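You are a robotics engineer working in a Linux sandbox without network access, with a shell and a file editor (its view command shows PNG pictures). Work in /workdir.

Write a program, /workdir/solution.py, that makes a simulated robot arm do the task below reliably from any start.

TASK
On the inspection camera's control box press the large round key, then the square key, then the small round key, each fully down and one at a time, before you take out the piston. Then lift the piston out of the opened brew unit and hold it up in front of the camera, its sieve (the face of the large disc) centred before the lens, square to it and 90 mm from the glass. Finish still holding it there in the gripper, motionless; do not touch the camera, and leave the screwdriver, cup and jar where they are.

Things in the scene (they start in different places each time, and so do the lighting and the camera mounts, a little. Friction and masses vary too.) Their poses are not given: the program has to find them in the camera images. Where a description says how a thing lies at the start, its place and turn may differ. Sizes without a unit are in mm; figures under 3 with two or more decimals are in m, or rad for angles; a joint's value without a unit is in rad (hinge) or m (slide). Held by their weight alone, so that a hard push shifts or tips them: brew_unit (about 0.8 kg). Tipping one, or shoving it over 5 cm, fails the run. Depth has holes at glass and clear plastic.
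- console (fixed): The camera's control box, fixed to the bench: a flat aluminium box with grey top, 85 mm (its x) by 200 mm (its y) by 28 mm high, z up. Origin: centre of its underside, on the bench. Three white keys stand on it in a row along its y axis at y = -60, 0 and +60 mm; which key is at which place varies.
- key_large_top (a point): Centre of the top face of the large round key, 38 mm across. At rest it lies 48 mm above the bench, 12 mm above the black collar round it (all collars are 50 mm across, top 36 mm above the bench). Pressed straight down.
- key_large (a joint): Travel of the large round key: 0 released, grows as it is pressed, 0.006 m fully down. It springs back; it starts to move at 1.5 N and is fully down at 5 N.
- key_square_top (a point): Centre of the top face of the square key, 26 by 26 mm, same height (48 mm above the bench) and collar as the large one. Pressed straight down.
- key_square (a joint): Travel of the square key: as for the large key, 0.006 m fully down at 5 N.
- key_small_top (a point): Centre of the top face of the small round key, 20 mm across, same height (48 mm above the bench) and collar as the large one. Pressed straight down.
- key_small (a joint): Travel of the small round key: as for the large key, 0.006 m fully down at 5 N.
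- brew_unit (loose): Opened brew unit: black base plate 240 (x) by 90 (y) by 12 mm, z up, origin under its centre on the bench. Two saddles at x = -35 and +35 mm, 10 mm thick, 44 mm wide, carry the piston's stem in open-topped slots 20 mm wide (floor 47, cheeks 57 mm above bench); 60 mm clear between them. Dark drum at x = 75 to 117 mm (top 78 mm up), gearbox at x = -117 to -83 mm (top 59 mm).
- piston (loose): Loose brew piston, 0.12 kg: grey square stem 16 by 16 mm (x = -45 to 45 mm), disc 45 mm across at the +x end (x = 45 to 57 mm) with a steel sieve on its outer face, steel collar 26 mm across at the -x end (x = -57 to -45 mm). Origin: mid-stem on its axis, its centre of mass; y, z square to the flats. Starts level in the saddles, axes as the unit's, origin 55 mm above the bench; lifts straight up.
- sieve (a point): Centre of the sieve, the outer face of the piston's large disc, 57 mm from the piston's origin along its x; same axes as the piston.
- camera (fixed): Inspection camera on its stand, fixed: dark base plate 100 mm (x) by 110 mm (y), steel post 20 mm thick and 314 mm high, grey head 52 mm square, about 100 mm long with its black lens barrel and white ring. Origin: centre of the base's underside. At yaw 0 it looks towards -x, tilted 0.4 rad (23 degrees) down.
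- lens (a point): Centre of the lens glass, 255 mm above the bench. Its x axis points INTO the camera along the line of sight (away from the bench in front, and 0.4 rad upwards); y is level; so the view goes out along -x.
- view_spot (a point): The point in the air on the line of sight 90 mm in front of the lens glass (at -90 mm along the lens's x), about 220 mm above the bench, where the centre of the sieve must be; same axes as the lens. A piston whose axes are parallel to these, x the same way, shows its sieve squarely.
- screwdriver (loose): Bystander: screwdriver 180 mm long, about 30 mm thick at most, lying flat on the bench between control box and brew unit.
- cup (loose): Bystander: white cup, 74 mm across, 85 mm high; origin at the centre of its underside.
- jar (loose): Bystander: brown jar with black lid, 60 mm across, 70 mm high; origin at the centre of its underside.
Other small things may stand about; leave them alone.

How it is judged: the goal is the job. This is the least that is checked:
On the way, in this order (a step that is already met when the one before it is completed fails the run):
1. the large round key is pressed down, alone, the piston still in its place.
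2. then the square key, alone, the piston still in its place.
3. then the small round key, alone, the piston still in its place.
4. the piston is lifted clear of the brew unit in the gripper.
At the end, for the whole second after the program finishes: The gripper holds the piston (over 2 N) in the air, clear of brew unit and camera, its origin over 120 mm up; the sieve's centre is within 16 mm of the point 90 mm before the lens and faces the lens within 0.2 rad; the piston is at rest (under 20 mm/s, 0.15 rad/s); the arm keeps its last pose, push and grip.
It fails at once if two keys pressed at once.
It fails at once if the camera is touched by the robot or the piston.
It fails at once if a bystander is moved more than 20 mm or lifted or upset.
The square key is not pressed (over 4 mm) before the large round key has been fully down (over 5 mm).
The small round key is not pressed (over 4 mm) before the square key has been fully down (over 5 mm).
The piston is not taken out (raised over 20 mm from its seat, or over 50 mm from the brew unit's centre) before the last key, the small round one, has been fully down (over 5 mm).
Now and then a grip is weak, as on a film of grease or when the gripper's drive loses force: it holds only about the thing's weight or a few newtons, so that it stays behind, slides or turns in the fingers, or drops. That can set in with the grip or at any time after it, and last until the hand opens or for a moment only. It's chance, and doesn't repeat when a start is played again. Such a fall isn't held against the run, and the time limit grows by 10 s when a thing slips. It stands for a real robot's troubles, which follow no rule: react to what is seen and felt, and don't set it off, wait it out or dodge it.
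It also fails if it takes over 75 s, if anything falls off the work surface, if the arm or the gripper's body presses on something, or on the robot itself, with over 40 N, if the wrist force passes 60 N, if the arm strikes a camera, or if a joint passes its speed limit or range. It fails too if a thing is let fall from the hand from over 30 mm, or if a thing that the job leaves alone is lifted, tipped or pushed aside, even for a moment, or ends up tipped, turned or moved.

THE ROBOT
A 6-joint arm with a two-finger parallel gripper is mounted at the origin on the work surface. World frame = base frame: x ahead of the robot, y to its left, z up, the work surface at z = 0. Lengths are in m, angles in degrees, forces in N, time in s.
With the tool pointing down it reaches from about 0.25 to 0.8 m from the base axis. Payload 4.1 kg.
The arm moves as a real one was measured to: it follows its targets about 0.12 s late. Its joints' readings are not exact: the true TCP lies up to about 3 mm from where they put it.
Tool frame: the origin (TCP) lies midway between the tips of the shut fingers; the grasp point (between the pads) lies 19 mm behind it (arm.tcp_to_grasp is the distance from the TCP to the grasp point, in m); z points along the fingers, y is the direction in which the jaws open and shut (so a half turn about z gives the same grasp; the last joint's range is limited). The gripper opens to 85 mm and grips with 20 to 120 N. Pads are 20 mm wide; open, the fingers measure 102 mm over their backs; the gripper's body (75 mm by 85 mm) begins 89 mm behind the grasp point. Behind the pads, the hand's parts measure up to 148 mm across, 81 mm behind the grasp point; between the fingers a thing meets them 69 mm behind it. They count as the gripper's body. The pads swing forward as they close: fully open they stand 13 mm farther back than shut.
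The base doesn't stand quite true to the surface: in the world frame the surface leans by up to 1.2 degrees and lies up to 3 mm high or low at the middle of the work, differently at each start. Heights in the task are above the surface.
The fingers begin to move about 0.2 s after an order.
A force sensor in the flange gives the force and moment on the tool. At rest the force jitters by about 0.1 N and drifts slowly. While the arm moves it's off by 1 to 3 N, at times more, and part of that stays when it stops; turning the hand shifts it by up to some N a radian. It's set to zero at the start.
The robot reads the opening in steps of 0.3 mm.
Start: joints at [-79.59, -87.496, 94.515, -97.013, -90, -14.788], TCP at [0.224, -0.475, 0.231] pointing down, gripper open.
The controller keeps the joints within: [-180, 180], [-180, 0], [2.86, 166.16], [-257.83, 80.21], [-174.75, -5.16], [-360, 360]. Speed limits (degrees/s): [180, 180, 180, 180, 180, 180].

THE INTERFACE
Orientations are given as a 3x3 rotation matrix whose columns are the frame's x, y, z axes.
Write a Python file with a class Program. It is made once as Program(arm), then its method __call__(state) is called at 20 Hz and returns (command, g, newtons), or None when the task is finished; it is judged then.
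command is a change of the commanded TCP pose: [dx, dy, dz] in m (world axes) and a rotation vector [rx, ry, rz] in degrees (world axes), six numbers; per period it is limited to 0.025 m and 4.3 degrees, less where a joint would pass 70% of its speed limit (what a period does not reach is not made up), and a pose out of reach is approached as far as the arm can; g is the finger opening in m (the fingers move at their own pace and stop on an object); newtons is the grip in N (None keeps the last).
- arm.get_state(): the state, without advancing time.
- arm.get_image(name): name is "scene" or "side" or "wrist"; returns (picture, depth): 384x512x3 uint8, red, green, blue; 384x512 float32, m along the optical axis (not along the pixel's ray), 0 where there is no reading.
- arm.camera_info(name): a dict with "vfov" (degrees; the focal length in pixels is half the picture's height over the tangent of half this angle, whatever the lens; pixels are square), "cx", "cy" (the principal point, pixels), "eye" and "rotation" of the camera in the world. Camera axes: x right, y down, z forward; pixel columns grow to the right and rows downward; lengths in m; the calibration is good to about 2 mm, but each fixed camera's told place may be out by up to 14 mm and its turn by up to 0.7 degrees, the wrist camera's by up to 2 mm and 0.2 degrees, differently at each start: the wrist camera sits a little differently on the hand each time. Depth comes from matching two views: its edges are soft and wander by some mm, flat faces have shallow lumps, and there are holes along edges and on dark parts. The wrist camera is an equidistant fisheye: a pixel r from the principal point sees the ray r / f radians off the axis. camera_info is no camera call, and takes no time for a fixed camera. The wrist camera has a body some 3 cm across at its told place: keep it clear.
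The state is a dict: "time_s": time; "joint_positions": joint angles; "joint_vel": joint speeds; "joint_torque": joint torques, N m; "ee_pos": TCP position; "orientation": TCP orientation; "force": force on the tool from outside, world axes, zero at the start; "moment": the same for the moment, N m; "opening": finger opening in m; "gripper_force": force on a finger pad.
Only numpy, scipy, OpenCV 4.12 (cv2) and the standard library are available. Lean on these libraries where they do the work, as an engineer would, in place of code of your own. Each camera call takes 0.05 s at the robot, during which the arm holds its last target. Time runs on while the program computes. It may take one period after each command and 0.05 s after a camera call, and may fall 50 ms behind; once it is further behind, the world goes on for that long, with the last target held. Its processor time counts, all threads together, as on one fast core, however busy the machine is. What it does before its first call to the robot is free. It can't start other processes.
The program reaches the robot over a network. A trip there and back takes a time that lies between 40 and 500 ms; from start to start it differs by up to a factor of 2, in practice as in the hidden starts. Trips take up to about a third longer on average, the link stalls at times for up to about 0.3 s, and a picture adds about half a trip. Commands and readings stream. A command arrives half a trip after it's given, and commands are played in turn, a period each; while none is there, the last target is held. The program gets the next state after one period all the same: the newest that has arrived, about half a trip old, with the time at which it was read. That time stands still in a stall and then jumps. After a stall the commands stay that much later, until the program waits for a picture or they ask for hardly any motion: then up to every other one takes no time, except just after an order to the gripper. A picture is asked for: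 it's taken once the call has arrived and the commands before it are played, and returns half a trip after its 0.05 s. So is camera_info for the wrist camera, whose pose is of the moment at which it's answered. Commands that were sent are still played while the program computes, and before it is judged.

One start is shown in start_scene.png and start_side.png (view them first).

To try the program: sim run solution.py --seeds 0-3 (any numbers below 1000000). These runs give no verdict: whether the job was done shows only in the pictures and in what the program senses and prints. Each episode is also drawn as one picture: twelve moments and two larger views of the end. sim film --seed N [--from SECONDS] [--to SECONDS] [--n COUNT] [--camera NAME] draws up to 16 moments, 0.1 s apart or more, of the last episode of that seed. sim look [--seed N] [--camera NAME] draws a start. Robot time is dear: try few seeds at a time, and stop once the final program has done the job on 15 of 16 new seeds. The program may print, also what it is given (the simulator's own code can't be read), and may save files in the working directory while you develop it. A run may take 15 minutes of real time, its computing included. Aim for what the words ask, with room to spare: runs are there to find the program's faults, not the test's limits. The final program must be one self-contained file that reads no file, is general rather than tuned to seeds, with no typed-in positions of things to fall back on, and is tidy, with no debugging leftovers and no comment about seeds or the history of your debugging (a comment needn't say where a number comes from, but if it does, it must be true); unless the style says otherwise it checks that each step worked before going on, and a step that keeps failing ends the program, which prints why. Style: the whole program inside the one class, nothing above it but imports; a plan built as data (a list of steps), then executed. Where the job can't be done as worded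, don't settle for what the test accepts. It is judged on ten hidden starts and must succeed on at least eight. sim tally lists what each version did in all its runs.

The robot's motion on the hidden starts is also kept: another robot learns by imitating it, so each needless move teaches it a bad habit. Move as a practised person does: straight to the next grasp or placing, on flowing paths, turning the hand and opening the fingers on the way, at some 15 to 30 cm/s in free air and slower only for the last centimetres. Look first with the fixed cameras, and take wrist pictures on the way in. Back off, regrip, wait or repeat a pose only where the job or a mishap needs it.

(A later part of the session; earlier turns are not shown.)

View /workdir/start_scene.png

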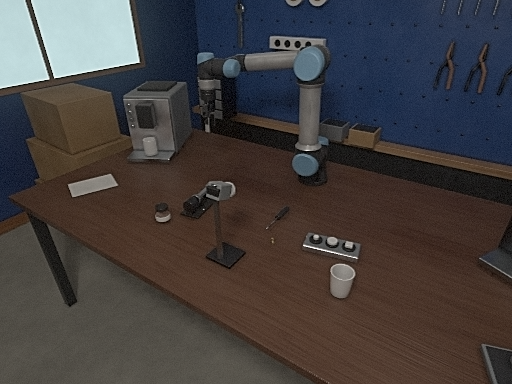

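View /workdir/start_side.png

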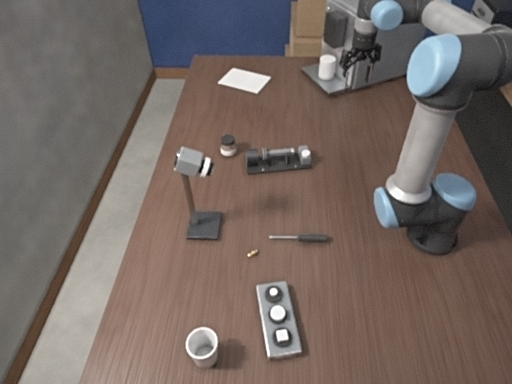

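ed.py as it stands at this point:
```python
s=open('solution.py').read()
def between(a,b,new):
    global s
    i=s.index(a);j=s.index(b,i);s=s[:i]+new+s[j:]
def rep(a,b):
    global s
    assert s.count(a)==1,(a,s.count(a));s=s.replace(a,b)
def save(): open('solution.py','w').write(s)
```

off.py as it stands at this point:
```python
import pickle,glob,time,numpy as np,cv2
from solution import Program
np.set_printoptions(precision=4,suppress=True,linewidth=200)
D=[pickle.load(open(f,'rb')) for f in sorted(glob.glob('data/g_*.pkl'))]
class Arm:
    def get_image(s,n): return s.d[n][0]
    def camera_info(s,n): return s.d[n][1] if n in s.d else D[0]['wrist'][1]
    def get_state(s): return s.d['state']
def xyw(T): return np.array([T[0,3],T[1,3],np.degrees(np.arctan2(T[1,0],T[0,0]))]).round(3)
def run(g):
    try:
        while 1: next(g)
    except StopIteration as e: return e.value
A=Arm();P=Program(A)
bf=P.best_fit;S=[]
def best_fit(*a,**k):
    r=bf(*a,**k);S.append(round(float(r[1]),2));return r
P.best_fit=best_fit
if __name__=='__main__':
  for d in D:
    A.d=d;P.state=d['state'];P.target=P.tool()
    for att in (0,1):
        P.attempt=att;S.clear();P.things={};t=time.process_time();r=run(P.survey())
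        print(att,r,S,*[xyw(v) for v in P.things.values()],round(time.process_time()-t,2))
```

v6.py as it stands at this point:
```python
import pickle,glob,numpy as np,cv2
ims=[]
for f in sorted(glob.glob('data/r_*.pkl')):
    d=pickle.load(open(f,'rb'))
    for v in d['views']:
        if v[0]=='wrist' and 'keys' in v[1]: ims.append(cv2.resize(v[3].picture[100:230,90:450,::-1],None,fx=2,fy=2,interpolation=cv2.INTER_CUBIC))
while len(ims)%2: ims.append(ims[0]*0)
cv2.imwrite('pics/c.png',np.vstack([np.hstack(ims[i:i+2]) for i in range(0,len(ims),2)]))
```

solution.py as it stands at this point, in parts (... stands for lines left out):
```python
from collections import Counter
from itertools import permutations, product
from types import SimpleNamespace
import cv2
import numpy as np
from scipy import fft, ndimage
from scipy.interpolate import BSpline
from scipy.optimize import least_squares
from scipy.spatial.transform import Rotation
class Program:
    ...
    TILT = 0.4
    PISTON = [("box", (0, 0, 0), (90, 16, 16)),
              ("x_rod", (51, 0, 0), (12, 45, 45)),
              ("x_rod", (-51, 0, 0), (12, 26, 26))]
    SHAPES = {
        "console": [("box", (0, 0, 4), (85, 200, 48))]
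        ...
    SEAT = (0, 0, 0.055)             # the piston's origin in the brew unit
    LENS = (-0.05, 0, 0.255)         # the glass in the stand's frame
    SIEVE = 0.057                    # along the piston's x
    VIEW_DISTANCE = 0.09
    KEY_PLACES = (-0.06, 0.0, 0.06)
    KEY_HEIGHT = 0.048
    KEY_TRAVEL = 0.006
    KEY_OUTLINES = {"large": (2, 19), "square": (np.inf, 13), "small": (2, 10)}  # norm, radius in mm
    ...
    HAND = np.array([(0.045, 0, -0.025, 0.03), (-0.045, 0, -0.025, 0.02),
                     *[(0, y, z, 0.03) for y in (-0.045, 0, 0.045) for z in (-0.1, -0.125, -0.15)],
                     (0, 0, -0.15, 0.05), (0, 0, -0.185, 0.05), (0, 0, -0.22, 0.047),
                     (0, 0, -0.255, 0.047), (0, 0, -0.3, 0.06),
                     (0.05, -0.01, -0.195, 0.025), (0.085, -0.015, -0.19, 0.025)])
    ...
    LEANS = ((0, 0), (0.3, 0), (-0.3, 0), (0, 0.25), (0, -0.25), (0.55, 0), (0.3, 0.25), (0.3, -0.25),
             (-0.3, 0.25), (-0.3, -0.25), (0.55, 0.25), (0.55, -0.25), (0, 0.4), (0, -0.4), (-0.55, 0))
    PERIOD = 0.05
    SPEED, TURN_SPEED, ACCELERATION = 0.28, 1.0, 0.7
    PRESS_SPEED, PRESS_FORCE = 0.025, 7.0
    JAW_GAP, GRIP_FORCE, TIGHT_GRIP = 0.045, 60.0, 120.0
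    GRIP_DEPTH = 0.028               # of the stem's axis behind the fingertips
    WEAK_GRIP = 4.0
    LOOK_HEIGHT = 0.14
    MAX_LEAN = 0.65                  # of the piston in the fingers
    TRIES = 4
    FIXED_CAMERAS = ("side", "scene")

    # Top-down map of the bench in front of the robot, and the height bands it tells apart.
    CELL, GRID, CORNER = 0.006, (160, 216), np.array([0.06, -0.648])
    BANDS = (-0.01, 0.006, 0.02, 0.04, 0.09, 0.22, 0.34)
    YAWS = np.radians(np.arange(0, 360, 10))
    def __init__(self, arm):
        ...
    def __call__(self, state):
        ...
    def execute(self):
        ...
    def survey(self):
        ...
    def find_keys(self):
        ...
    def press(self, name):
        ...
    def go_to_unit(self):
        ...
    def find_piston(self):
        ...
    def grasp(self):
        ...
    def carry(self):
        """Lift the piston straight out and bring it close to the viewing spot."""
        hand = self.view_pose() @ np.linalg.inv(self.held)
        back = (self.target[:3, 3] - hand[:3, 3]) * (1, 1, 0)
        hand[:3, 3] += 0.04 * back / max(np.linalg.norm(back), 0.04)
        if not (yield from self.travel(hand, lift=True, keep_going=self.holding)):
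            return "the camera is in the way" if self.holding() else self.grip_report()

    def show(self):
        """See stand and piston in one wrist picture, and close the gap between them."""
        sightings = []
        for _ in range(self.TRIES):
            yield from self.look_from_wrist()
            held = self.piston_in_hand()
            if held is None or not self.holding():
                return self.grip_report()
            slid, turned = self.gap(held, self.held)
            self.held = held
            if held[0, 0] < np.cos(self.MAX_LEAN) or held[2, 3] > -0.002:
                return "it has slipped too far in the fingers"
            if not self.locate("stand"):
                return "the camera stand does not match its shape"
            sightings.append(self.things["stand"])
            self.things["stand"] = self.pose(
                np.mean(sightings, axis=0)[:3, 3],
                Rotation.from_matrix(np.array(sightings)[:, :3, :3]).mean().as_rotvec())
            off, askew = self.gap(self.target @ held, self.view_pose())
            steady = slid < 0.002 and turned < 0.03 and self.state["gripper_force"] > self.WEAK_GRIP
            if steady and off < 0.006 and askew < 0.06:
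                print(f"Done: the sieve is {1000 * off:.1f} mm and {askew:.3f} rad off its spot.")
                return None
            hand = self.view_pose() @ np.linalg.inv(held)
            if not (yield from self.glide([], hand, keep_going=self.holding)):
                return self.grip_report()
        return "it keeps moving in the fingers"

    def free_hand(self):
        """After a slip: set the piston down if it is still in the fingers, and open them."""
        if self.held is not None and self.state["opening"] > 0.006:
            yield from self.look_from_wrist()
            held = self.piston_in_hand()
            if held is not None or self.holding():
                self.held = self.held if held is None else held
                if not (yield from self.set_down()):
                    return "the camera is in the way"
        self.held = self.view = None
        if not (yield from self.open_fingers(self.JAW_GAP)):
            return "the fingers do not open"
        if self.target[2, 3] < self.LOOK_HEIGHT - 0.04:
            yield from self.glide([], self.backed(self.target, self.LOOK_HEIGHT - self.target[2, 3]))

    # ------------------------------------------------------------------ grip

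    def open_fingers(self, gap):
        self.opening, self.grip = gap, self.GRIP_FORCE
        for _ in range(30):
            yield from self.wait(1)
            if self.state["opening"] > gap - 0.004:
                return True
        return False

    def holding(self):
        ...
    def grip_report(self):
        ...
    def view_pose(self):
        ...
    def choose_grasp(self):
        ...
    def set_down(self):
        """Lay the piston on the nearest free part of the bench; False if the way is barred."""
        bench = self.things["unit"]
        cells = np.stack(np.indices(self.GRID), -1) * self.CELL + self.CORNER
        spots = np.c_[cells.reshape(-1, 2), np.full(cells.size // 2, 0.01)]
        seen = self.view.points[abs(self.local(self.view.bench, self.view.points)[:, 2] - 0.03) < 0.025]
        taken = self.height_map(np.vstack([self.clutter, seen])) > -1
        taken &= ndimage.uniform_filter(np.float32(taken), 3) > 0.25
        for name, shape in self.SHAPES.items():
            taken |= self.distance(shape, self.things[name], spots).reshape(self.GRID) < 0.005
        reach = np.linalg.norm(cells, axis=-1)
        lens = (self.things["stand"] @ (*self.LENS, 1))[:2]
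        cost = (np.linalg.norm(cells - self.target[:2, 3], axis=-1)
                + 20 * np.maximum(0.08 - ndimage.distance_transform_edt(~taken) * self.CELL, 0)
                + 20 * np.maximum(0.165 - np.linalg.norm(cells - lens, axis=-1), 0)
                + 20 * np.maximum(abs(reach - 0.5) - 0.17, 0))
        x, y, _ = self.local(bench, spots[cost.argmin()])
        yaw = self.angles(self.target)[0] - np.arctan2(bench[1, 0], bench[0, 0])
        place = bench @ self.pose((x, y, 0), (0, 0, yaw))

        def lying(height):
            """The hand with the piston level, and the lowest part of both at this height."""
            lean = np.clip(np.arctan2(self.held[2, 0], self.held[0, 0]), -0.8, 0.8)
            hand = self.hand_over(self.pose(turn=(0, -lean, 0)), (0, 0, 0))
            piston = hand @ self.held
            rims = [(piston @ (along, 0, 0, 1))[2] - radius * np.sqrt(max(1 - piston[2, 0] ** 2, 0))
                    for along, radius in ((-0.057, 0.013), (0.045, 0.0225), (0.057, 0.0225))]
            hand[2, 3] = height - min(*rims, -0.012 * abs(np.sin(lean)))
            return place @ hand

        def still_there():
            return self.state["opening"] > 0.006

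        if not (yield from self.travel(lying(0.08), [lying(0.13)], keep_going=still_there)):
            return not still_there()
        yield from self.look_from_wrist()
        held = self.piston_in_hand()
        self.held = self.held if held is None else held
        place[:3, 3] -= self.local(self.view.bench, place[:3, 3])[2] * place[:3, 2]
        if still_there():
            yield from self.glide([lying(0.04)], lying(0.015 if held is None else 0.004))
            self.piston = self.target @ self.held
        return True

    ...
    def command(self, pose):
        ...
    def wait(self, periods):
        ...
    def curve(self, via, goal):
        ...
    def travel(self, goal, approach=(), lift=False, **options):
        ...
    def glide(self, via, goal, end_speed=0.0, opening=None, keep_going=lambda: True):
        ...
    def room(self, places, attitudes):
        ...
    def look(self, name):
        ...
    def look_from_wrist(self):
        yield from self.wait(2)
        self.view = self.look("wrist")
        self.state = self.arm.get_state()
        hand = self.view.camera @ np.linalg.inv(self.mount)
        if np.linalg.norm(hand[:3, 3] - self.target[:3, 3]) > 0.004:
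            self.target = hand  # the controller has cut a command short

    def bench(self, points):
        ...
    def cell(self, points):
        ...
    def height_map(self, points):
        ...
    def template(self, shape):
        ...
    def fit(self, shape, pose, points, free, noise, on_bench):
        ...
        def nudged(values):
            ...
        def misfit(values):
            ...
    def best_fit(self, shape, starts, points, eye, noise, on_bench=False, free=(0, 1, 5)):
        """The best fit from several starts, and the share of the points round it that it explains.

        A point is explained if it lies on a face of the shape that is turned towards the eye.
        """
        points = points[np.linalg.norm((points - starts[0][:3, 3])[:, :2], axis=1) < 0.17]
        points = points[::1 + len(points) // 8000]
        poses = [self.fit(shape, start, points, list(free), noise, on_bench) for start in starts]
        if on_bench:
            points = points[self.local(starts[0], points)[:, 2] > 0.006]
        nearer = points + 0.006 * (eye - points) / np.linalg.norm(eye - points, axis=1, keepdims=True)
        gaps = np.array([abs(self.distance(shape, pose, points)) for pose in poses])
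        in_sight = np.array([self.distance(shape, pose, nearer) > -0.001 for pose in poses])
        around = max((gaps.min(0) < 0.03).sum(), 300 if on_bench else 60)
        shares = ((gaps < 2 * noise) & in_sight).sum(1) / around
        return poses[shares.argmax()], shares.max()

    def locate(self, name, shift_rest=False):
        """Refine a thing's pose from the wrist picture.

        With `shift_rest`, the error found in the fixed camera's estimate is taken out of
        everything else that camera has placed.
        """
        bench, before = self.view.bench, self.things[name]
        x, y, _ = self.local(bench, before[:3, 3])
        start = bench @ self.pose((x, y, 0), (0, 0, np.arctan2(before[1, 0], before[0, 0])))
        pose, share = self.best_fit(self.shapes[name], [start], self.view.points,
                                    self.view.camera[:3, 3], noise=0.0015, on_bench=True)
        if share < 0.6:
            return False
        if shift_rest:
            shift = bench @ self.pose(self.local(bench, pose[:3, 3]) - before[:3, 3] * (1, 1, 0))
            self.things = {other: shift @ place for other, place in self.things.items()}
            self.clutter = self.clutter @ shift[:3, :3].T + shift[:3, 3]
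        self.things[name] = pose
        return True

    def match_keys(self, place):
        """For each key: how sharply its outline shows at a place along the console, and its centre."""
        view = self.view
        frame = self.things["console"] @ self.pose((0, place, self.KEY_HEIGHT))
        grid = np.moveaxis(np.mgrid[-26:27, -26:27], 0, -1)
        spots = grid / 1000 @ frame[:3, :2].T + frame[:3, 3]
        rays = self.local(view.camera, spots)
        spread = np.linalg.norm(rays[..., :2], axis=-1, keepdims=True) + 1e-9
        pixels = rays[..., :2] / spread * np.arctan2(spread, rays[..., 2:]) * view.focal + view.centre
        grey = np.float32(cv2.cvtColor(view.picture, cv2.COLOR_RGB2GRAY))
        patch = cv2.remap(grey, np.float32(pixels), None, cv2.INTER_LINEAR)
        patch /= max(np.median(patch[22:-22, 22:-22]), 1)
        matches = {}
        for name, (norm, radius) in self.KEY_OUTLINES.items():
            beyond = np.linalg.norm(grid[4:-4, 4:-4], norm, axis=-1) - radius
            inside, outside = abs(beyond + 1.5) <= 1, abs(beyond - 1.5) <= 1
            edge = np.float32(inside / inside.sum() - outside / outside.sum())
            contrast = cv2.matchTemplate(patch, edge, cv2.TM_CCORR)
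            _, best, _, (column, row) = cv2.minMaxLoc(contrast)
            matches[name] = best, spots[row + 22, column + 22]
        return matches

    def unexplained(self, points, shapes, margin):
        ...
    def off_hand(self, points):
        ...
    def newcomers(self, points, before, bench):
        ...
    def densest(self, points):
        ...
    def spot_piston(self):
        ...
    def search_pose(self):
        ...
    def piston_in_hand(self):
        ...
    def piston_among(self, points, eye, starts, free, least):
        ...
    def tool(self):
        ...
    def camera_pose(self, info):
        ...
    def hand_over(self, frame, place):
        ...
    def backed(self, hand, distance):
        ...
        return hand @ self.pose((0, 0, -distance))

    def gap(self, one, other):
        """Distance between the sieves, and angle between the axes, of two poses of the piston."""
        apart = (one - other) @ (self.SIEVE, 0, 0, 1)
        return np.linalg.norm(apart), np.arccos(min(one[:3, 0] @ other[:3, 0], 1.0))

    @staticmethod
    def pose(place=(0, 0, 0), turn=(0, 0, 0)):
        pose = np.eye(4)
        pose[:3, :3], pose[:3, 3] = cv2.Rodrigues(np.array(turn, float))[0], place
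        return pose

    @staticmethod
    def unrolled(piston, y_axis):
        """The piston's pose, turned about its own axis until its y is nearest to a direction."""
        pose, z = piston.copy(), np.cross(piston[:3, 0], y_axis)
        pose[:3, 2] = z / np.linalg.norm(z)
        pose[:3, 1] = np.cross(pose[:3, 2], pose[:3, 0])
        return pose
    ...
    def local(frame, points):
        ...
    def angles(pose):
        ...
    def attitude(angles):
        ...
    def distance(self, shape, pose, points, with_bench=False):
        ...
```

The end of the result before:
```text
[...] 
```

```bash
cd /workdir; cat > e6.py <<'E'
from ed import *
rep("points + 0.006 * (eye - points)","points + 4 * noise * (eye - points)")
save()
E
python3 e6.py; OMP_NUM_THREADS=1 python3 off.py | grep ^0 | cut -c8-26 | tr '\n' ' '; cat solution.py wrap.txt > dev.py; sim run dev.py --seeds 100-107 | grep -v "^ *\[.*\] \(survey\|find_keys\|press\)"
```

```text
[0.84, 0.9, 0.92] [ [0.94, 0.9, 0.94] [ [0.94, 0.89, 0.97]  [0.9, 0.94, 0.96] [ [0.92, 0.94, 0.97]  [0.93, 0.86, 0.96]  [0.95, 0.92, 0.96]  [0.89, 0.94, 0.94]  [0.94, 0.85, 0.97]  [0.89, 0.91, 0.98]  [0.92, 0.91, 0.96]  [0.95, 0.88, 0.94]  [0.89, 0.94, 0.96]  [0.94, 0.89, 0.94]  [0.95, 0.86, 0.96]  [0.94, 0.86, 0.96]  [0.94, 0.91, 0.97]  [0.89, 0.93, 0.95]  [0.96, 0.91, 0.95]  [0.91, 0.95, 0.96]  seed 100: ran (17.22 s, 0.26 s of it while the program computed)
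  peaks (forces smoothed over 0.04 s; joint_speed as a share of its limit): {'wrist_N': 17.96, 'joint_speed': 0.24}
  printed:
    data/r_1799217371505398650.pkl
         key {'large': 0.09, 'square': 0.51, 'small': 0.21}
         key {'large': 0.39, 'square': 0.18, 'small': 0.03}
         key {'large': -0.0, 'square': 0.07, 'small': 0.36}
      [8.69] go_to_unit
      [11.23] find_piston
      [11.23] grasp
         piston [0.5291 0.1745 0.0559] [ 0.86  0.51 -0.01] held [-0.    -0.    -0.028] -0.0 0.045
      [12.94] carry
      [14.59] show
         in hand (array([ -0.5,   0.5, -27.8]), array([ 1.   ,  0.   , -0.001]))
         in hand (array([ -0.5,   0.7, -27.9]), array([ 1., -0.,  0.]))
    Done: the sieve is 1.3 mm and 0.002 rad off its spot.
    shares [0.88, 0.92, 0.97, 0.96, 0.99, 1.0, 1.0, 1.0, 1.0, 0.99]
seed 101: ran (20.18 s, 0.24 s of it while the program computed)
  peaks (forces smoothed over 0.04 s; joint_speed as a share of its limit): {'wrist_N': 12.52, 'joint_speed': 0.31}
  printed:
    data/r_1799217371054560595.pkl
         key {'large': 0.12, 'square': 0.57, 'small': 0.23}
         key {'large': 0.52, 'square': 0.18, 'small': 0.05}
         key {'large': 0.02, 'square': 0.11, 'small': 0.43}
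      [10.37] go_to_unit
      [13.97] find_piston
      [13.97] grasp
         piston [ 0.4382 -0.2051  0.0548] [ 0.94 -0.35  0.02] held [ 0.     0.    -0.028] 0.0 0.045
      [15.62] carry
         grip 16.82 0.0155 14.7 [ 0.458 -0.122  0.15 ]
         grip 16.93 0.0097 125.3 [ 0.464 -0.096  0.155]
      [17.68] show
         in hand (array([ -1.1,   0.9, -24.5]), array([ 1.   ,  0.   , -0.002]))
         in hand (array([ -1. ,   1. , -24.4]), array([ 1.   ,  0.   , -0.004]))
    Done: the sieve is 0.4 mm and 0.002 rad off its spot.
    shares [0.95, 0.93, 0.98, 0.96, 0.99, 1.0, 0.99, 0.99, 0.99, 1.0]
seed 102: ran (17.27 s, 0.39 s of it while the program computed)
  peaks (forces smoothed over 0.04 s; joint_speed as a share of its limit): {'wrist_N': 20.83, 'joint_speed': 0.25}
  printed:
    data/r_1799217371110545295.pkl
         key {'large': 0.0, 'square': 0.12, 'small': 0.59}
         key {'large': 0.11, 'square': 0.57, 'small': 0.23}
         key {'large': 0.44, 'square': 0.15, 'small': 0.02}
      [8.04] go_to_unit
      [10.91] find_piston
      [10.91] grasp
         piston [0.5588 0.2105 0.0557] [ 0.98  0.21 -0.  ] held [ 0.     0.    -0.028] 0.0 0.045
      [12.78] carry
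      [14.48] show
         in hand (array([  1.5,   0.8, -27.6]), array([ 1.   ,  0.   , -0.006]))
         in hand (array([  1.3,   0.8, -27.6]), array([ 1.   ,  0.   , -0.005]))
    Done: the sieve is 1.3 mm and 0.004 rad off its spot.
    shares [0.89, 0.93, 0.97, 0.96, 1.0, 1.0, 1.0, 0.99, 1.0, 1.0]
seed 103: ran (18.36 s, 0.25 s of it while the program computed)
  peaks (forces smoothed over 0.04 s; joint_speed as a share of its limit): {'wrist_N': 20.96, 'joint_speed': 0.29}
  printed:
    data/r_1799217371590370234.pkl
         key {'large': 0.09, 'square': 0.47, 'small': 0.19}
         key {'large': 0.0, 'square': 0.11, 'small': 0.41}
         key {'large': 0.3, 'square': 0.14, 'small': 0.01}
      [9.59] go_to_unit
      [12.43] find_piston
      [12.43] grasp
         piston [ 0.3735 -0.3308  0.0528] [ 1.   -0.01  0.01] held [ 0.     0.    -0.028] -0.0 0.045
      [14.03] carry
      [15.78] show
         in hand (array([ -0.1,   1.8, -27.3]), array([1.   , 0.   , 0.003]))
         in hand (array([ -0.2,   1.9, -27.3]), array([1.   , 0.   , 0.004]))
    Done: the sieve is 0.9 mm and 0.003 rad off its spot.
    shares [0.91, 0.9, 0.93, 0.96, 1.0, 1.0, 1.0, 1.0, 1.0, 1.0]
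seed 104: ran (17.91 s, 0.33 s of it while the program computed)
  peaks (forces smoothed over 0.04 s; joint_speed as a share of its limit): {'wrist_N': 19.32, 'joint_speed': 0.3}
  printed:
    data/r_1799217413368353286.pkl
         key {'large': 0.02, 'square': 0.12, 'small': 0.49}
         key {'large': 0.52, 'square': 0.19, 'small': 0.04}
         key {'large': 0.12, 'square': 0.57, 'small': 0.24}
      [9.16] go_to_unit
      [11.83] find_piston
      [11.83] grasp
         piston [0.4543 0.1709 0.0597] [ 0.97 -0.24 -0.02] held [ 0.     0.    -0.028] -0.0 0.045
      [13.49] carry
      [15.08] show
         in hand (array([  1.7,   0.5, -27.3]), array([ 1.   ,  0.   , -0.002]))
         in hand (array([  1.7,   0.3, -27.3]), array([ 1.   ,  0.   , -0.002]))
    Done: the sieve is 0.6 mm and 0.005 rad off its spot.
    shares [0.87, 0.91, 0.97, 0.96, 1.0, 1.0, 1.0, 1.0, 1.0, 0.99]
seed 105: ran (17.95 s, 0.33 s of it while the program computed)
  peaks (forces smoothed over 0.04 s; joint_speed as a share of its limit): {'wrist_N': 15.97, 'joint_speed': 0.22}
  printed:
    data/r_1799217413561064222.pkl
         key {'large': 0.09, 'square': 0.61, 'small': 0.27}
         key {'large': 0.5, 'square': 0.2, 'small': 0.04}
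         key {'large': 0.01, 'square': 0.06, 'small': 0.45}
      [8.37] go_to_unit
      [11.42] find_piston
      [11.42] grasp
         piston [0.4787 0.2297 0.061 ] [ 0.95  0.3  -0.01] held [-0.     0.    -0.028] 0.0 0.045
      [13.08] carry
      [15.18] show
         in hand (array([  1.3,   2.3, -27.2]), array([ 1.   ,  0.   , -0.002]))
         in hand (array([  1.2,   2.4, -27.2]), array([ 1.   ,  0.   , -0.001]))
    Done: the sieve is 1.6 mm and 0.010 rad off its spot.
    shares [0.84, 0.9, 0.92, 0.97, 1.0, 1.0, 0.99, 0.99, 0.99, 0.99]
seed 106: ran (18.17 s, 0.11 s of it while the program computed)
  peaks (forces smoothed over 0.04 s; joint_speed as a share of its limit): {'wrist_N': 13.71, 'joint_speed': 0.24}
  printed:
    data/r_1799217418259719022.pkl
         key {'large': 0.01, 'square': 0.11, 'small': 0.45}
         key {'large': 0.3, 'square': 0.14, 'small': 0.03}
         key {'large': 0.04, 'square': 0.2, 'small': 0.11}
      [9.80] go_to_unit
      [12.35] find_piston
      [12.35] grasp
         piston [ 0.5597 -0.2043  0.0551] [ 0.83 -0.56  0.  ] held [ 0.     0.    -0.028] 0.0 0.045
      [13.95] carry
      [15.70] show
         in hand (array([ -0.4,   1.3, -27.6]), array([ 1.   , -0.   ,  0.001]))
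         in hand (array([ -0.5,   1. , -27.6]), array([ 1.   , -0.   ,  0.002]))
    Done: the sieve is 0.5 mm and 0.001 rad off its spot.
    shares [0.96, 0.9, 0.95, 0.96, 1.0, 1.0, 1.0, 1.0, 1.0, 1.0]
seed 107: ran (18.12 s, 0.38 s of it while the program computed)
  peaks (forces smoothed over 0.04 s; joint_speed as a share of its limit): {'wrist_N': 17.39, 'joint_speed': 0.22}
  printed:
    data/r_1799217419218116959.pkl
         key {'large': 0.49, 'square': 0.17, 'small': 0.0}
         key {'large': 0.0, 'square': 0.11, 'small': 0.47}
         key {'large': 0.1, 'square': 0.45, 'small': 0.2}
      [8.51] go_to_unit
      [11.49] find_piston
      [11.49] grasp
         piston [0.4096 0.2502 0.0544] [ 0.74  0.67 -0.01] held [-0.     0.    -0.028] -0.0 0.045
      [13.17] carry
      [15.42] show
         in hand (array([  0.2,   1.3, -27.8]), array([ 1.,  0., -0.]))
         in hand (array([  0.2,   1.2, -27.8]), array([ 1.   ,  0.   , -0.002]))
    Done: the sieve is 1.1 mm and 0.005 rad off its spot.
    shares [0.89, 0.95, 0.96, 0.97, 0.99, 1.0, 1.0, 1.0, 1.0, 1.0]
seed 100 drawn, picture: /workdir/pics/film_49_100.png
seed 101 drawn, picture: /workdir/pics/film_49_101.png
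seed 102 drawn, picture: /workdir/pics/film_49_102.png
seed 103 drawn, picture: /workdir/pics/film_49_103.png
seed 104 drawn, picture: /workdir/pics/film_49_104.png
seed 105 drawn, picture: /workdir/pics/film_49_105.png
seed 106 drawn, picture: /workdir/pics/film_49_106.png
seed 107 drawn, picture: /workdir/pics/film_49_107.png
8 run
```

```bash
cd /workdir; cat > audit.py <<'E'
import pickle,sys,numpy as np,cv2
from solution import Program
P=Program(None);ims=[];plots=[]
for f in sys.argv[1:]:
    d=pickle.load(open(f,'rb'));L=d['log']
    v=[v for v in d['views'] if v[0]=='wrist'][0][3];im=v.picture[...,::-1].copy()
    t=np.array([l[0]['time_s'] for l in L]);p=np.array([l[0]['ee_pos'] for l in L]);gf=np.array([l[0]['gripper_force'] for l in L]);F=np.array([l[0]['force'][2] for l in L]);op=np.array([l[0]['opening'] for l in L])
    on=(gf>0.2)&(op<0.002);e=np.flatnonzero(np.diff(on.astype(int)));out=[]
    for n,(a,b) in enumerate(e[:len(e)//2*2].reshape(-1,2)):
        k=a+1+p[a+1:b+1,2].argmin();out.append('%.1f-%.1fmm/%.0fN'%((p[a+1,2]-p[k,2])*1e3,(p[a,2]-p[k,2])*1e3,F[a:b+1].max()-F[a]))
        r=P.local(v.camera,p[a+1]);s=np.hypot(*r[:2]);px=r[:2]/s*np.arctan2(s,r[2])*v.focal+v.centre
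        cv2.circle(im,tuple(np.int32(px.round())),2,(0,0,255),-1);cv2.putText(im,str(n+1),(int(px[0])-5,int(px[1])-32),0,.6,(0,0,255),2)
    print(f[-10:],out,'end',round(t[-1],1))
    ims.append(im[90:230,90:450])
    I=np.full((140,1100,3),255,np.uint8);T=np.array([l[1][:3,3] for l in L]);dt=np.diff(t);ok=dt>0
    sp=np.linalg.norm(np.diff(p,axis=0),axis=1)[ok]/dt[ok]
    cv2.polylines(I,[np.int32(np.c_[t[1:][ok]*50,135-sp*400])],False,(200,0,0));cv2.polylines(I,[np.int32(np.c_[t*50,135-p[:,2]*500])],False,(0,140,0))
    for y in(.15,.3): cv2.line(I,(0,int(135-y*400)),(1100,int(135-y*400)),(200,200,200))
    plots.append(I)
cv2.imwrite('pics/c.png',np.hstack([np.vstack(ims),np.vstack(plots)]))
E
python3 audit.py $(ls data/r_*.pkl | tail -8)
```

View /workdir/pics/c.png

View /workdir/pics/film_49_106.png

```text
560595.pkl ['5.5-6.7mm/11N', '5.6-6.6mm/11N', '5.8-6.4mm/12N'] end 18.6
545295.pkl ['5.2-6.4mm/19N', '5.4-6.6mm/12N', '5.8-7.0mm/16N'] end 15.6
398650.pkl ['6.0-7.2mm/15N', '6.1-7.5mm/17N', '5.9-7.4mm/16N'] end 15.6
370234.pkl ['5.7-6.7mm/18N', '5.8-6.4mm/20N', '5.9-7.1mm/16N'] end 16.8
353286.pkl ['5.9-7.3mm/16N', '5.7-7.2mm/15N', '6.2-7.5mm/19N'] end 16.2
064222.pkl ['5.7-6.5mm/13N', '5.2-6.4mm/13N', '5.1-6.5mm/15N'] end 16.3
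719022.pkl ['5.6-6.9mm/13N', '5.8-7.0mm/13N', '5.4-6.6mm/11N'] end 16.7
116959.pkl ['5.7-6.9mm/14N', '5.8-7.0mm/17N', '5.7-6.9mm/12N'] end 16.6
```

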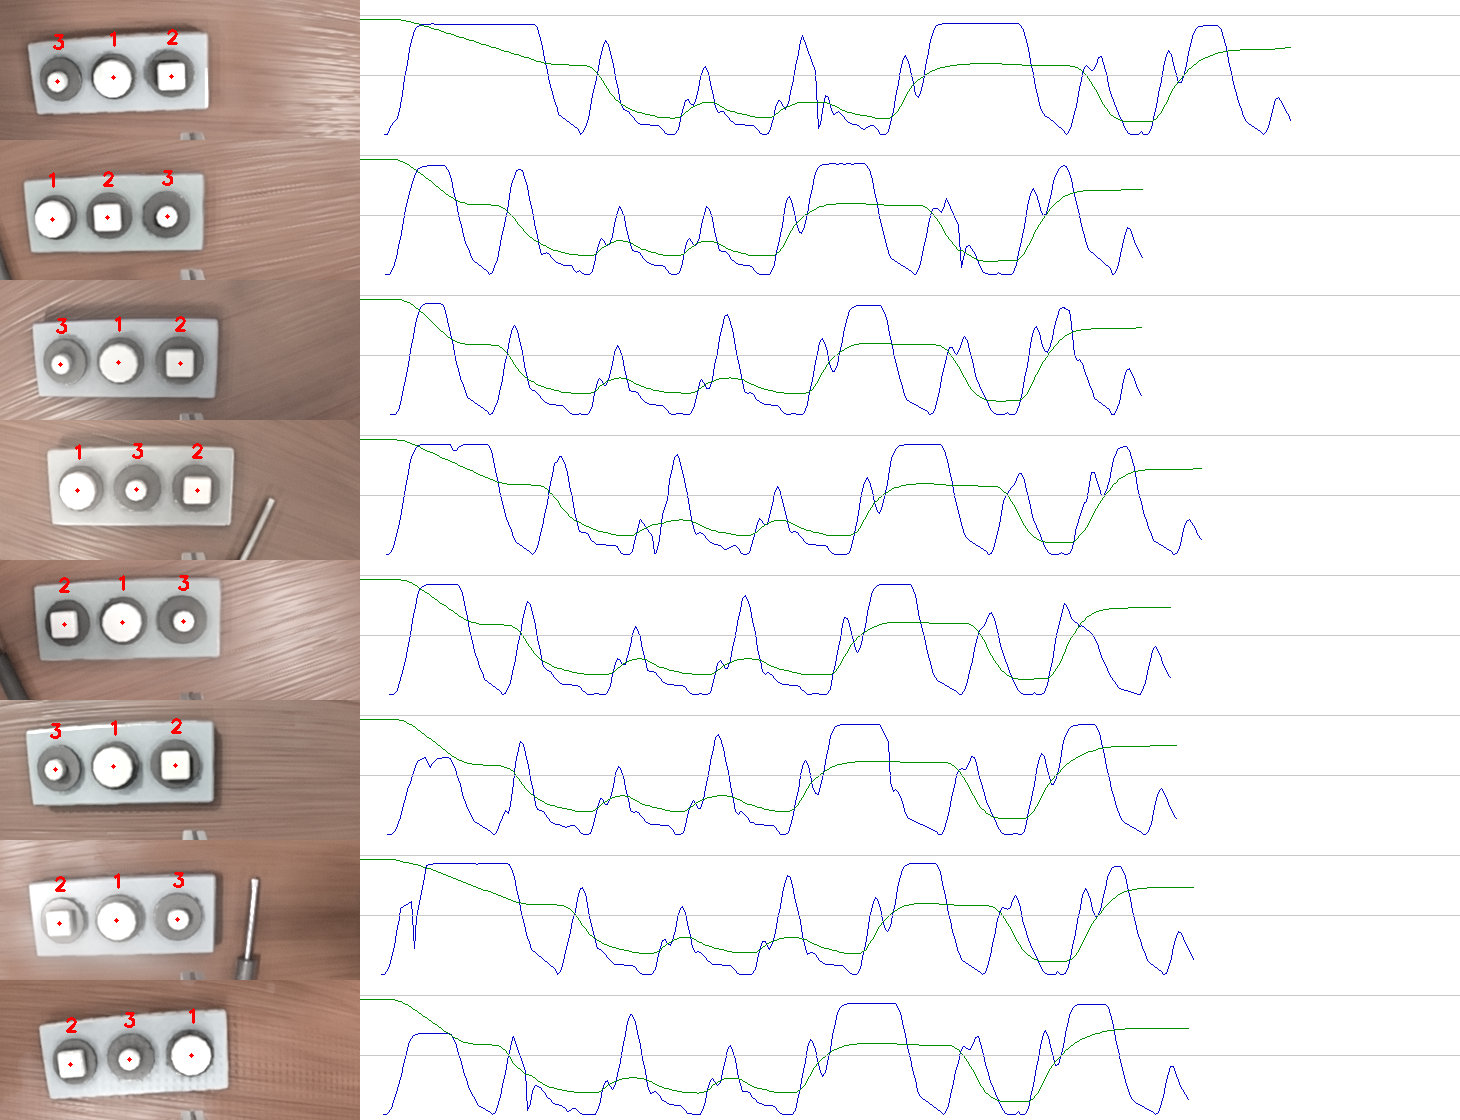

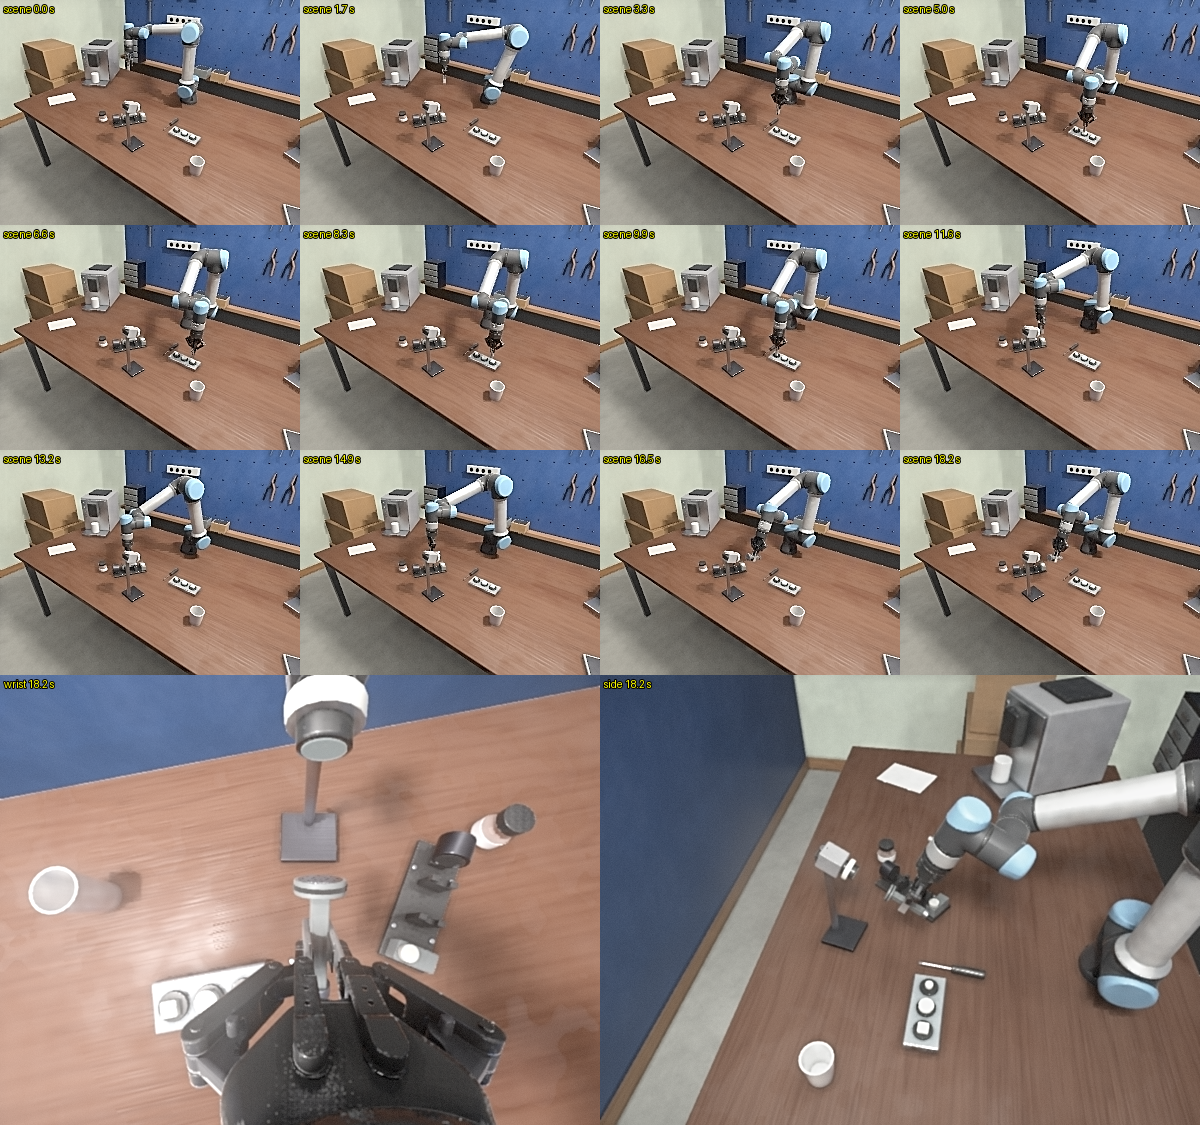

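```bash
cd /workdir; cat > e7.py <<'E'
from ed import *
between("    def show(self):","    def free_hand(self):",'''    def show(self):
        """See stand and piston in one wrist picture, and close the gap between them."""
        sightings, grip = [], 0.0
        for _ in range(self.TRIES):
            yield from self.look_from_wrist()
            held = self.piston_in_hand()
            if held is None or not self.holding():
                return self.grip_report()
            slid, turned = self.gap(held, self.held)
            self.held = held
            if held[0, 0] < np.cos(self.MAX_LEAN) or held[2, 3] > -0.002:
                return "it has slipped too far in the fingers"
            if self.locate("stand"):
                sightings.append(self.things["stand"])
            if not sightings:
                return "the camera stand is not in sight"
            self.things["stand"] = self.mean_pose(sightings)
            off, askew = self.gap(self.target @ held, self.view_pose())
            grip_before, grip = grip, self.arm.get_state()["gripper_force"]
            steady = slid < 0.002 and turned < 0.03 and grip > max(0.8 * grip_before, self.WEAK_GRIP)
            if steady and off < 0.006 and askew < 0.06:
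                print(f"Done: the sieve is {1000 * off:.1f} mm and {askew:.3f} rad off its spot.")
                return None
            if fault := (yield from self.bring(self.view_pose() @ np.linalg.inv(held))):
                return fault
        return "it keeps moving in the fingers"

''')
between("        if not (yield from self.travel(hand, lift=True","    def show(self):",'''        return (yield from self.bring(hand, lift=True))

''')
rep('''    def open_fingers(self, gap):''','''    def bring(self, hand, lift=False):
        """Travel with the piston, feeling the grip all the way; returns what went wrong."""
        if not (yield from self.travel(hand, lift=lift, keep_going=self.holding)):
            return "the way is barred" if self.holding() else self.grip_report()

    def open_fingers(self, gap):''')
rep('''    @staticmethod
    def unrolled(''','''    def mean_pose(self, poses):
        poses = np.array(poses)
        return self.pose(poses[:, :3, 3].mean(0), Rotation.from_matrix(poses[:, :3, :3]).mean().as_rotvec())

    @staticmethod
    def unrolled(''')
between("        bench, before = self.view.bench, self.things[name]","    def match_keys(",'''        bench, before = self.view.bench, self.things[name]
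        yaw = np.arctan2(before[1, 0], before[0, 0])
        start = bench @ self.pose(self.local(bench, before[:3, 3]) * (1, 1, 0), (0, 0, yaw))
        pose, share = self.best_fit(self.shapes[name], [start], self.view.points,
                                    self.view.camera[:3, 3], noise=0.0015, on_bench=True)
        if share < 0.6:
            return False
        if shift_rest:
            shift = self.pose(pose[:3, 3] - start[:3, 3]) @ start @ np.linalg.inv(before)
            self.things = {other: shift @ place for other, place in self.things.items()}
            self.clutter = self.clutter @ shift[:3, :3].T + shift[:3, 3]
        self.things[name] = pose
        return True

''')
rep("""        if np.linalg.norm(hand[:3, 3] - self.target[:3, 3]) > 0.004:
""","""        error = abs(hand - self.target)
        if error[:3, 3].max() > 0.002 or error[:3, :3].max() > 0.01:
""")
s_=None
import ed
ed.s=ed.s.replace("(0.55,","(0.45,").replace("(-0.55,","(-0.45,")
rep("MAX_LEAN = 0.65 ","MAX_LEAN = 0.55 ")
rep("-0.8, 0.8)","-0.7, 0.7)")
rep("abs(reach - 0.5) - 0.17","abs(reach - 0.54) - 0.12")
rep("TRIES = 4","TRIES = 5")
save()
E
python3 e7.py; . ./mk.sh; cp hook_drop.txt hook_search.txt; cat >> hook_search.txt <<'E'
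        if s.step=='free_hand' and s.dropped and not hasattr(s,'blind'):
            s.blind=True
            if s.when%2:
                def none(): del s.spot_piston; print('     FORCED BLIND'); return None
                s.spot_piston=none
E
mk hook_search.txt "(4,14)"; sim run devdrop.py --seeds 41-46 | grep -v " key \|survey\|find_keys\|  grip"
```

```text
seed 41: ran (16.49 s, 0.69 s of it while the program computed)
  peaks (forces smoothed over 0.04 s; joint_speed as a share of its limit): {'wrist_N': 5.09, 'joint_speed': 0.29}
  printed:
    data/r_1799217569400238643.pkl
      [3.01] go_to_unit
      [5.94] find_piston
      [5.94] grasp
         piston [0.5938 0.1427 0.0567] [ 0.97  0.25 -0.  ] held [ 0.    -0.    -0.028] 0.0 0.045
      [7.58] carry
         FORCED DROP at period 10
    8.8 s: could not carry it to the camera: no firm hold (opening 0 mm, grip 0 N)
      [8.83] free_hand
      [9.44] find_piston
      [9.80] grasp
         piston [0.5891 0.1408 0.0601] [0.97 0.25 0.  ] held [-0.    -0.    -0.028] 0.0 0.045
      [12.12] carry
      [13.72] show
         in hand (array([  2.2,   1. , -27.8]), array([1.   , 0.001, 0.003]))
         in hand (array([  2.1,   1. , -28. ]), array([1.   , 0.002, 0.004]))
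    Done: the sieve is 0.3 mm and 0.002 rad off its spot.
    shares [0.89, 0.91, 0.98, 0.96, 1.0, 1.0, 0.92, 1.0, 1.0, 1.0, 0.99, 1.0, 1.0]
seed 42: ran (17.58 s, 0.31 s of it while the program computed)
  peaks (forces smoothed over 0.04 s; joint_speed as a share of its limit): {'wrist_N': 5.87, 'joint_speed': 0.22}
  printed:
    data/r_1799217569400191456.pkl
      [2.56] go_to_unit
      [5.67] find_piston
      [5.67] grasp
         piston [0.4323 0.2979 0.0634] [ 0.83  0.55 -0.  ] held [ 0.    -0.    -0.028] -0.0 0.045
      [7.32] carry
         FORCED DROP at period 5
    8.3 s: could not carry it to the camera: no firm hold (opening 0 mm, grip 0 N)
      [8.32] free_hand
      [8.97] find_piston
         FORCED BLIND
    10.3 s: could not find the piston: it is not below the hand
      [10.33] find_piston
      [10.62] grasp
         piston [0.4326 0.2971 0.0635] [0.79 0.61 0.01] held [ 0.    -0.    -0.028] -0.0 0.045
      [12.41] carry
      [15.06] show
         in hand (array([ -0.5,   0.3, -27.1]), array([ 1.,  0., -0.]))
         in hand (array([ -0.6,   0. , -27.1]), array([1.   , 0.   , 0.002]))
    Done: the sieve is 0.4 mm and 0.001 rad off its spot.
    shares [0.87, 0.94, 0.94, 0.97, 0.99, 1.0, 0.99, 0.0, 0.99, 0.0, 1.0, 1.0, 1.0, 1.0, 0.99]
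seed 43: ran (19.88 s, 0.71 s of it while the program computed)
  peaks (forces smoothed over 0.04 s; joint_speed as a share of its limit): {'wrist_N': 6.03, 'joint_speed': 0.36}
  printed:
    data/r_1799217569511943772.pkl
      [2.70] go_to_unit
      [5.57] find_piston
      [5.57] grasp
         piston [0.4676 0.2365 0.0584] [ 1.    0.04 -0.  ] held [-0.     0.    -0.028] 0.0 0.045
      [7.19] carry
         FORCED DROP at period 13
    8.5 s: could not carry it to the camera: no firm hold (opening 0 mm, grip 0 N)
      [8.53] free_hand
      [9.09] find_piston
         FORCED BLIND
    10.7 s: could not find the piston: it is not below the hand
      [10.71] find_piston
         piston [0.4724 0.1125 0.0221] [ 0.35 -0.93  0.1 ] held [ 0.     0.    -0.012] -0.0 0.045
      [13.55] grasp
         piston [0.4702 0.1105 0.0221] [ 0.36 -0.93  0.09] held [-0.     0.    -0.012] -0.0 0.045
      [15.13] carry
      [17.23] show
         in hand (array([ -0.2,   1.2, -11.1]), array([ 1.   ,  0.   , -0.001]))
         in hand (array([ -0.5,   1. , -10.4]), array([ 1.   , -0.   ,  0.003]))
    Done: the sieve is 0.8 mm and 0.005 rad off its spot.
    shares [0.88, 0.94, 0.93, 0.96, 1.0, 1.0, 0.98, 1.0, 0.98, 0.99, 0.97, 0.99, 1.0, 0.99, 1.0, 0.99, 1.0, 0.99]
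seed 44: ran (16.87 s, 0.94 s of it while the program computed)
  peaks (forces smoothed over 0.04 s; joint_speed as a share of its limit): {'wrist_N': 8.83, 'joint_speed': 0.28}
  printed:
    data/r_1799217569497239750.pkl
      [2.95] go_to_unit
      [6.10] find_piston
      [6.10] grasp
         piston [0.4968 0.22   0.0524] [ 0.99 -0.13  0.01] held [-0.     0.    -0.028] -0.0 0.045
      [7.78] carry
         FORCED DROP at period 8
    8.5 s: could not carry it to the camera: the way is barred
      [8.53] free_hand
         in hand None
      [9.94] find_piston
      [10.28] grasp
         piston [0.4982 0.2201 0.0523] [ 0.99 -0.13  0.01] held [ 0.     0.    -0.028] -0.0 0.045
      [11.93] carry
      [14.13] show
         in hand (array([  0.1,  -0.1, -27.6]), array([ 1.   , -0.   ,  0.005]))
         in hand (array([  0. ,  -0.2, -27.6]), array([1.   , 0.   , 0.004]))
    Done: the sieve is 0.6 mm and 0.001 rad off its spot.
    shares [0.88, 0.93, 0.95, 0.96, 1.0, 1.0, 0.29, 0.49, 1.0, 0.0, 1.0, 1.0, 0.99, 1.0, 1.0]
seed 45: ran (19.36 s, 0.64 s of it while the program computed)
  peaks (forces smoothed over 0.04 s; joint_speed as a share of its limit): {'wrist_N': 6.2, 'joint_speed': 0.34}
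  printed:
    data/r_1799217622847730008.pkl
      [2.80] go_to_unit
      [5.47] find_piston
      [5.47] grasp
         piston [0.4319 0.324  0.0578] [ 0.94  0.34 -0.01] held [ 0.     0.    -0.028] 0.0 0.045
      [7.12] carry
         FORCED DROP at period 13
    8.5 s: could not carry it to the camera: no firm hold (opening 0 mm, grip 0 N)
      [8.53] free_hand
      [9.12] find_piston
         FORCED BLIND
    11.0 s: could not find the piston: it is not below the hand
      [10.97] find_piston
         piston [0.368  0.0977 0.0205] [ 0.74 -0.67  0.08] held [-0.    -0.    -0.012] -0.0 0.045
      [13.43] grasp
         piston [0.3674 0.0982 0.0207] [ 0.73 -0.68  0.08] held [ 0.     0.    -0.012] -0.0 0.045
      [15.03] carry
      [16.73] show
         in hand (array([  0.4,   0.7, -12.1]), array([ 1., -0.,  0.]))
         in hand (array([  0.3,   0.6, -12.1]), array([ 1.   , -0.   ,  0.002]))
    Done: the sieve is 2.2 mm and 0.010 rad off its spot.
    shares [0.88, 0.94, 0.95, 0.96, 0.99, 1.0, 0.97, 1.0, 0.97, 0.0, 1.0, 0.97, 0.01, 1.0, 1.0, 0.99, 1.0, 1.0]
seed 46: ran (16.45 s, 0.53 s of it while the program computed)
  peaks (forces smoothed over 0.04 s; joint_speed as a share of its limit): {'wrist_N': 7.16, 'joint_speed': 0.33}
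  printed:
    data/r_1799217623601753098.pkl
      [2.65] go_to_unit
      [5.27] find_piston
      [5.27] grasp
         piston [0.411  0.208  0.0527] [ 0.99  0.12 -0.  ] held [-0.     0.    -0.028] -0.0 0.045
      [6.87] carry
         FORCED DROP at period 10
    8.1 s: could not carry it to the camera: no firm hold (opening 0 mm, grip 0 N)
      [8.12] free_hand
      [8.72] find_piston
         piston [0.4216 0.2116 0.0604] [ 0.99 -0.08 -0.15] held [ 0.     0.    -0.028] 0.0 0.045
      [10.53] grasp
         piston [0.4228 0.2136 0.0593] [ 0.99 -0.08 -0.15] held [ 0.     0.    -0.028] 0.0 0.045
      [12.08] carry
      [13.73] show
         in hand (array([  0. ,   0.7, -28. ]), array([1.   , 0.004, 0.004]))
         in hand (array([  0.1,   0.6, -28. ]), array([1.   , 0.007, 0.007]))
    Done: the sieve is 0.7 mm and 0.002 rad off its spot.
    shares [0.87, 0.93, 0.96, 0.97, 1.0, 1.0, 0.84, 0.99, 1.0, 0.83, 0.0, 1.0, 1.0, 1.0, 1.0, 1.0]
seed 41 drawn, picture: /workdir/pics/film_55_41.png
seed 42 drawn, picture: /workdir/pics/film_55_42.png
seed 43 drawn, picture: /workdir/pics/film_55_43.png
seed 44 drawn, picture: /workdir/pics/film_55_44.png
seed 45 drawn, picture: /workdir/pics/film_55_45.png
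seed 46 drawn, picture: /workdir/pics/film_55_46.png
6 run
```

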